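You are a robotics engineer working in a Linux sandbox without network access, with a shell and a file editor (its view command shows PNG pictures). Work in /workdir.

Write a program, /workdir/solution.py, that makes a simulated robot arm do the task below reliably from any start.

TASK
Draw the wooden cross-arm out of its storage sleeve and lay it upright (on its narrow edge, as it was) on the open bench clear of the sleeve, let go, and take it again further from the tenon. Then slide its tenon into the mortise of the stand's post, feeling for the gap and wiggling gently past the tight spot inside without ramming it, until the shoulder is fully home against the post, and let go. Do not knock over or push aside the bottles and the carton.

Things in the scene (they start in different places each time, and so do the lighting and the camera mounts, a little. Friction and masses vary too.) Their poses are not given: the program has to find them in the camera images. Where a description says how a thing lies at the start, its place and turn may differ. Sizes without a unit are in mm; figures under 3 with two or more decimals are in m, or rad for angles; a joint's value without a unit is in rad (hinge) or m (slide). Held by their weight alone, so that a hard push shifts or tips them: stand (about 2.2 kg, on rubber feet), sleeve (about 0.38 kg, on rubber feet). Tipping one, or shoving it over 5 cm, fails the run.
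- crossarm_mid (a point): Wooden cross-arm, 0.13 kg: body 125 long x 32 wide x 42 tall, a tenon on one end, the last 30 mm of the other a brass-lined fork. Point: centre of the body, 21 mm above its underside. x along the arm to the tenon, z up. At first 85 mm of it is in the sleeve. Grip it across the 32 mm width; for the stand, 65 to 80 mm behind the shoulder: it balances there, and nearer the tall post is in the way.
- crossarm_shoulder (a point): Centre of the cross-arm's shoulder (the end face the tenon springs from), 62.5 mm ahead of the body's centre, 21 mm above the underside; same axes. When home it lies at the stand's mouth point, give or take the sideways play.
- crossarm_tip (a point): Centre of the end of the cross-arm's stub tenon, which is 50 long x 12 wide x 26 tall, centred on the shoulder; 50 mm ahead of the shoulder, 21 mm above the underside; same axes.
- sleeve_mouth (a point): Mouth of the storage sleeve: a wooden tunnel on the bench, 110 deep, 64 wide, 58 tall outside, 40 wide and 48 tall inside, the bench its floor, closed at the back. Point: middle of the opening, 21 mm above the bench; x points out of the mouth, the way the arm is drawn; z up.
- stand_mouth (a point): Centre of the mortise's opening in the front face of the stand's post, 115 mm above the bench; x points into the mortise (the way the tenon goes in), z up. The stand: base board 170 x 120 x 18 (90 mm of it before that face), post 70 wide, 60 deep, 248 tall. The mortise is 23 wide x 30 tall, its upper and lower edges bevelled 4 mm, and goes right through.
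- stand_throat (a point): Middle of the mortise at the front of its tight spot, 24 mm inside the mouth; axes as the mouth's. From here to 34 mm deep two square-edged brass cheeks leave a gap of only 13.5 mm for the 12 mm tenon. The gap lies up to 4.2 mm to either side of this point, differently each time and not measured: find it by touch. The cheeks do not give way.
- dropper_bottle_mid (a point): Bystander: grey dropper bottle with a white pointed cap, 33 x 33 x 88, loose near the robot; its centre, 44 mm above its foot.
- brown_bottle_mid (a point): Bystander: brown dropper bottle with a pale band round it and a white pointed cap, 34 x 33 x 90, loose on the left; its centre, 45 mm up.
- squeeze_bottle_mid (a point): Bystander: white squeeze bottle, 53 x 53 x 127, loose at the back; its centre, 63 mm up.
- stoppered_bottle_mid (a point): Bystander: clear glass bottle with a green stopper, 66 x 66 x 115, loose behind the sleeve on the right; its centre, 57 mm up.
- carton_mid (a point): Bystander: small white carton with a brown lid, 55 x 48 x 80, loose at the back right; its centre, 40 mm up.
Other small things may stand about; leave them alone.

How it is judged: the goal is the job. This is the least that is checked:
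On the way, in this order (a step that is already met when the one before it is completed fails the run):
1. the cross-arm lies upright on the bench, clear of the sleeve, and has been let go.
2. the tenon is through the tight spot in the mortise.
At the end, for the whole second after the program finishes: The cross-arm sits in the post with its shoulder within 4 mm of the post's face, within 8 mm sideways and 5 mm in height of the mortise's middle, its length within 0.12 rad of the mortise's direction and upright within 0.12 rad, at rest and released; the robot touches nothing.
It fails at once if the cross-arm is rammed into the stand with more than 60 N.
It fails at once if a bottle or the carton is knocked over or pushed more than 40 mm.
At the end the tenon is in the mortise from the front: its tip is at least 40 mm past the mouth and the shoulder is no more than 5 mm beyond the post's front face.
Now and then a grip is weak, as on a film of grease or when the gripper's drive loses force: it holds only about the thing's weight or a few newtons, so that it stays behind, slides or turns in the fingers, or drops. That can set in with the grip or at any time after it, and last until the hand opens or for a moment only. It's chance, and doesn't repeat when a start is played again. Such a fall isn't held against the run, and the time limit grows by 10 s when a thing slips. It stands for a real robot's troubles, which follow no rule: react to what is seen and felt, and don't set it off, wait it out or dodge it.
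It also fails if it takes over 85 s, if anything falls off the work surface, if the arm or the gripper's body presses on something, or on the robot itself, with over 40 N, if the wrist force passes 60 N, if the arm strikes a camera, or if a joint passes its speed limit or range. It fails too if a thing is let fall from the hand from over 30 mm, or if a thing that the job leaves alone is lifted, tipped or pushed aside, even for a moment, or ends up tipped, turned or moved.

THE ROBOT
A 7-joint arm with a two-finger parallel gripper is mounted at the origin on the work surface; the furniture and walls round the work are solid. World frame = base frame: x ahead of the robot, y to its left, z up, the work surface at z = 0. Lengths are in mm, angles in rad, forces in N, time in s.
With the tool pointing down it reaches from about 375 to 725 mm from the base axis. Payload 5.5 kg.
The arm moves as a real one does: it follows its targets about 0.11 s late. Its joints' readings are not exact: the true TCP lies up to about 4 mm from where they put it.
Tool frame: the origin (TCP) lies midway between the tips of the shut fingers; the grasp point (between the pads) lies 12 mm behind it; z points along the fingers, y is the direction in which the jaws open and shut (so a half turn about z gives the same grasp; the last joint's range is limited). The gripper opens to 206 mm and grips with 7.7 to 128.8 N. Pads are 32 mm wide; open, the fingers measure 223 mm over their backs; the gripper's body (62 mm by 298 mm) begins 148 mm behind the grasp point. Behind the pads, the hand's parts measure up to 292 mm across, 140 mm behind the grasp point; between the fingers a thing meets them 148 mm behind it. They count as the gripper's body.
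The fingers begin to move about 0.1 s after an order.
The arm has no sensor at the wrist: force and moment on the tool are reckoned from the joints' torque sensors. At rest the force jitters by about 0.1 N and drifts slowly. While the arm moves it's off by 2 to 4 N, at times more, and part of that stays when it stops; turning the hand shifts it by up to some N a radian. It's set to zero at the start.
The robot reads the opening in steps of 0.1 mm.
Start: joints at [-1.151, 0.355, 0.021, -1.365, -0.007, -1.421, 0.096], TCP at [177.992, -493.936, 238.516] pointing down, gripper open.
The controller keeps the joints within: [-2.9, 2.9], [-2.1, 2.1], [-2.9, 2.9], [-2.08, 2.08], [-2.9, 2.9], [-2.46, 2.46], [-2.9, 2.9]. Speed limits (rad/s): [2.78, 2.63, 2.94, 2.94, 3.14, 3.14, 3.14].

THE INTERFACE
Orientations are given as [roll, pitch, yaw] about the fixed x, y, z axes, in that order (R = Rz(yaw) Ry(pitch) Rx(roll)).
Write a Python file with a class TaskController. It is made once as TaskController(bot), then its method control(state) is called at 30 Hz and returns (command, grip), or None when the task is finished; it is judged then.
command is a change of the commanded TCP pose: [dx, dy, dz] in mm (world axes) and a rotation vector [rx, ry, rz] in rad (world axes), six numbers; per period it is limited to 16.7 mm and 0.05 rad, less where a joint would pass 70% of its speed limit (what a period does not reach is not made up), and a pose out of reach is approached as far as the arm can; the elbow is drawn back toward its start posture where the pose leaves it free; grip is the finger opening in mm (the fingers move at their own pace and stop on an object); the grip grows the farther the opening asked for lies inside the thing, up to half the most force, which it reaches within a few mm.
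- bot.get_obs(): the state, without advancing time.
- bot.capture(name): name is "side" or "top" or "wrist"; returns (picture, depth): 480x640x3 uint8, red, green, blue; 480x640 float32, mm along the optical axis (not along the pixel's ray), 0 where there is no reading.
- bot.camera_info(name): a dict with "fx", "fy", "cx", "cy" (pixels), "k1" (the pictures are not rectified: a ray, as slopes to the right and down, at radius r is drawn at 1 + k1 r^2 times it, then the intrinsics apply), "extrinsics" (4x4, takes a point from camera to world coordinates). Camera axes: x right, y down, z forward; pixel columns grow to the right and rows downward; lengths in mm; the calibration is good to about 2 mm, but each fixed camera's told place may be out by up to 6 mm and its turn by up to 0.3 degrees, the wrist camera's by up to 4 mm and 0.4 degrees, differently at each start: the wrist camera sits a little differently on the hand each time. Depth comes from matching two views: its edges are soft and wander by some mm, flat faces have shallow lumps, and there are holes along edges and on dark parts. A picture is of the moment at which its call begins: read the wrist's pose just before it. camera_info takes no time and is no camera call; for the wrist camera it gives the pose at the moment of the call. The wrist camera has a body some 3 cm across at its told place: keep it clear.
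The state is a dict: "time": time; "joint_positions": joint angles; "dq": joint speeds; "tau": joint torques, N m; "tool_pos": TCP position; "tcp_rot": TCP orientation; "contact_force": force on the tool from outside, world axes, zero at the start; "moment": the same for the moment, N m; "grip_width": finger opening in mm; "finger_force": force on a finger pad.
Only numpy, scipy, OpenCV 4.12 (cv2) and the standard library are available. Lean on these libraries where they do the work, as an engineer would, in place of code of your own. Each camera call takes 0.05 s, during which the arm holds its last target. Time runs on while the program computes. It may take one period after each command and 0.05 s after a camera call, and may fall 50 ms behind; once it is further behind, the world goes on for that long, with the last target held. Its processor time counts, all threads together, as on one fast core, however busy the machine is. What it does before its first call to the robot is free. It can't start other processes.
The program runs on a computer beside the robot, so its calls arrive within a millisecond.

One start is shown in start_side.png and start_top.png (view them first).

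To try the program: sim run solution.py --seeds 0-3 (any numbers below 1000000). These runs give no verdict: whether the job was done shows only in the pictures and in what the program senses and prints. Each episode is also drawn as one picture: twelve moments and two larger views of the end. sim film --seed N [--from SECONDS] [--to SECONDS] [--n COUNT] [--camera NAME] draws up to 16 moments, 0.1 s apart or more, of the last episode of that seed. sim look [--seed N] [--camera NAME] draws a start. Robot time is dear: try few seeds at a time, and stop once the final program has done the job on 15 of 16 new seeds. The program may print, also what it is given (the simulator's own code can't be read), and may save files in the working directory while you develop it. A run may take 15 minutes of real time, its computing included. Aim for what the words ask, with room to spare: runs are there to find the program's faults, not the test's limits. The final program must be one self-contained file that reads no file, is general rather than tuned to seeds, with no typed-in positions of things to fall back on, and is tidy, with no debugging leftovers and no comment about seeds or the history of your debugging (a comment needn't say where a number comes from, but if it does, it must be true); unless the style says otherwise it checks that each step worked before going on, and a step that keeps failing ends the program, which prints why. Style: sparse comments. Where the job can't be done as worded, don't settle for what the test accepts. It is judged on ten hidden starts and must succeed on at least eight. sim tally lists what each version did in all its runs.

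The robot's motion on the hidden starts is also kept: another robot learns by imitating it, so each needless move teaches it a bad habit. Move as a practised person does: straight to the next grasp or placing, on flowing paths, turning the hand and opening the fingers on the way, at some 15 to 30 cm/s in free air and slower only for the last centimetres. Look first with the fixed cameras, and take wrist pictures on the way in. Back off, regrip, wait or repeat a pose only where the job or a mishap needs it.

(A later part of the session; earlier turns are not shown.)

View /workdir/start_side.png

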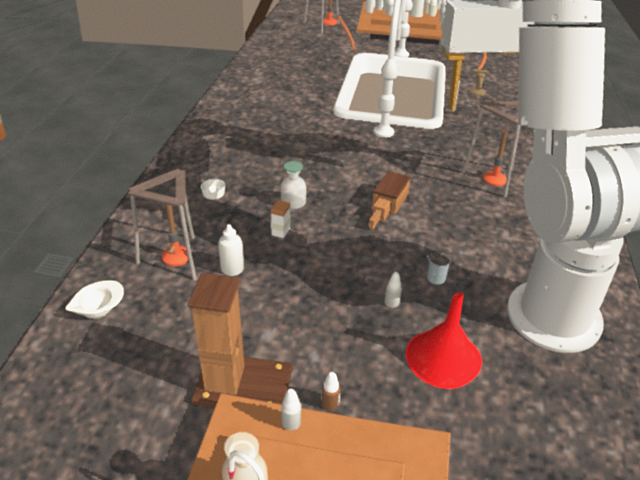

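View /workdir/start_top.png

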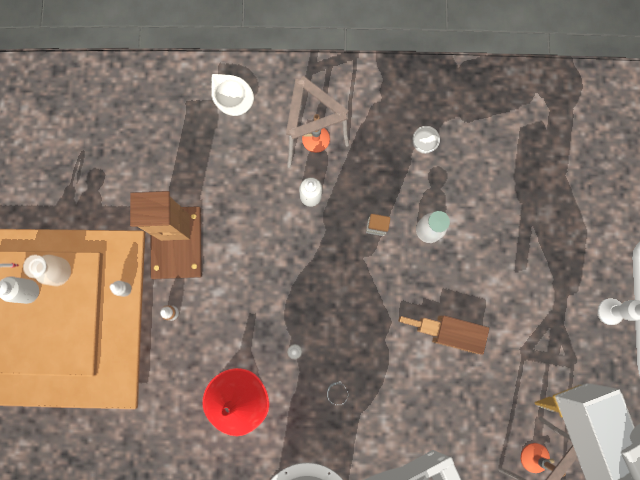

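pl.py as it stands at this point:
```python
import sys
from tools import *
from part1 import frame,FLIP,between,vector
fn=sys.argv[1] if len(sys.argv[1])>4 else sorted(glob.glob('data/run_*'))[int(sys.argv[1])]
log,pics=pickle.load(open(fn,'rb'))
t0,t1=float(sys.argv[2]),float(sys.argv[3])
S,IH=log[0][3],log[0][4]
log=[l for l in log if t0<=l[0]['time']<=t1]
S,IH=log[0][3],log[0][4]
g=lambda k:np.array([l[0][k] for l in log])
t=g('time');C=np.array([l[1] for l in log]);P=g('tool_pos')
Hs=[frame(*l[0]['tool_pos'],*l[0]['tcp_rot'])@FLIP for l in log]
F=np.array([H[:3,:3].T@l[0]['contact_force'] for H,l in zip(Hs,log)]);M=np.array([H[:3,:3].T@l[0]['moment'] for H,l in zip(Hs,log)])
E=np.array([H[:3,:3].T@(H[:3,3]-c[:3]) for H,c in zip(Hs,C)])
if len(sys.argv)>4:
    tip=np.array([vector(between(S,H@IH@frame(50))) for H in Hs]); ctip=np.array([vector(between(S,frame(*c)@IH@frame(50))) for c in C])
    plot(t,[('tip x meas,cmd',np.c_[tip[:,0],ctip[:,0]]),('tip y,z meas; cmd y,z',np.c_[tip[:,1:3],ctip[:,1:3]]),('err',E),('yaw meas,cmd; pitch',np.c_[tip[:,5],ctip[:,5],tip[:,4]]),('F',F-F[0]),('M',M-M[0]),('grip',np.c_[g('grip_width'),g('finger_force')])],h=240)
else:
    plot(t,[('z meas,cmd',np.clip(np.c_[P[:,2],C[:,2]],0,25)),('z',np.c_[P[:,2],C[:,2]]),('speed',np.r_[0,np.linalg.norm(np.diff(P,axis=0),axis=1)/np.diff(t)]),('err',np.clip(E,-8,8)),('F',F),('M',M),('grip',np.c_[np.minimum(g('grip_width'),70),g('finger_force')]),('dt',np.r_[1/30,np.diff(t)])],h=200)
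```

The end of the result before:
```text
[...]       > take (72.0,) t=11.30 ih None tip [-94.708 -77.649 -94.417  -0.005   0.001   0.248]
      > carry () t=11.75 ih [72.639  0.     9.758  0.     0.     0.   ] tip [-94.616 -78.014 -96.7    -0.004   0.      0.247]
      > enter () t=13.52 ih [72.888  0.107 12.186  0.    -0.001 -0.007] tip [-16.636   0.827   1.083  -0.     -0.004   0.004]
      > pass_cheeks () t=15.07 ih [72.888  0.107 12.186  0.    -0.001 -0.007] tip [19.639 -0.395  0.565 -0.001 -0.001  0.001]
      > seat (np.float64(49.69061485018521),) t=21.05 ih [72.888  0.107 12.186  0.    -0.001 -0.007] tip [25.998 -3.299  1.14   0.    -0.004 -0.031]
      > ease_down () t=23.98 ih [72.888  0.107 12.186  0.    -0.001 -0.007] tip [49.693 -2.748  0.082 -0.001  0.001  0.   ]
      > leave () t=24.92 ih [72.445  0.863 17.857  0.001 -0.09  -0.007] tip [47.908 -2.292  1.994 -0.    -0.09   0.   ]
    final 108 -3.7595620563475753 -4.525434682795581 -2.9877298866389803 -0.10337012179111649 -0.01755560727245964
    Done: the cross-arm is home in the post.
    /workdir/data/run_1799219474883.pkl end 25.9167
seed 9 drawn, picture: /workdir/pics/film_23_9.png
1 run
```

```bash
cd /workdir; python3 pl.py data/run_1799219474883.pkl 15.1 25.1 i; cp m.png m3.png; python3 pl.py data/run_1799219258897.pkl 15 24.2 i
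```

View /workdir/m3.png

View /workdir/m.png

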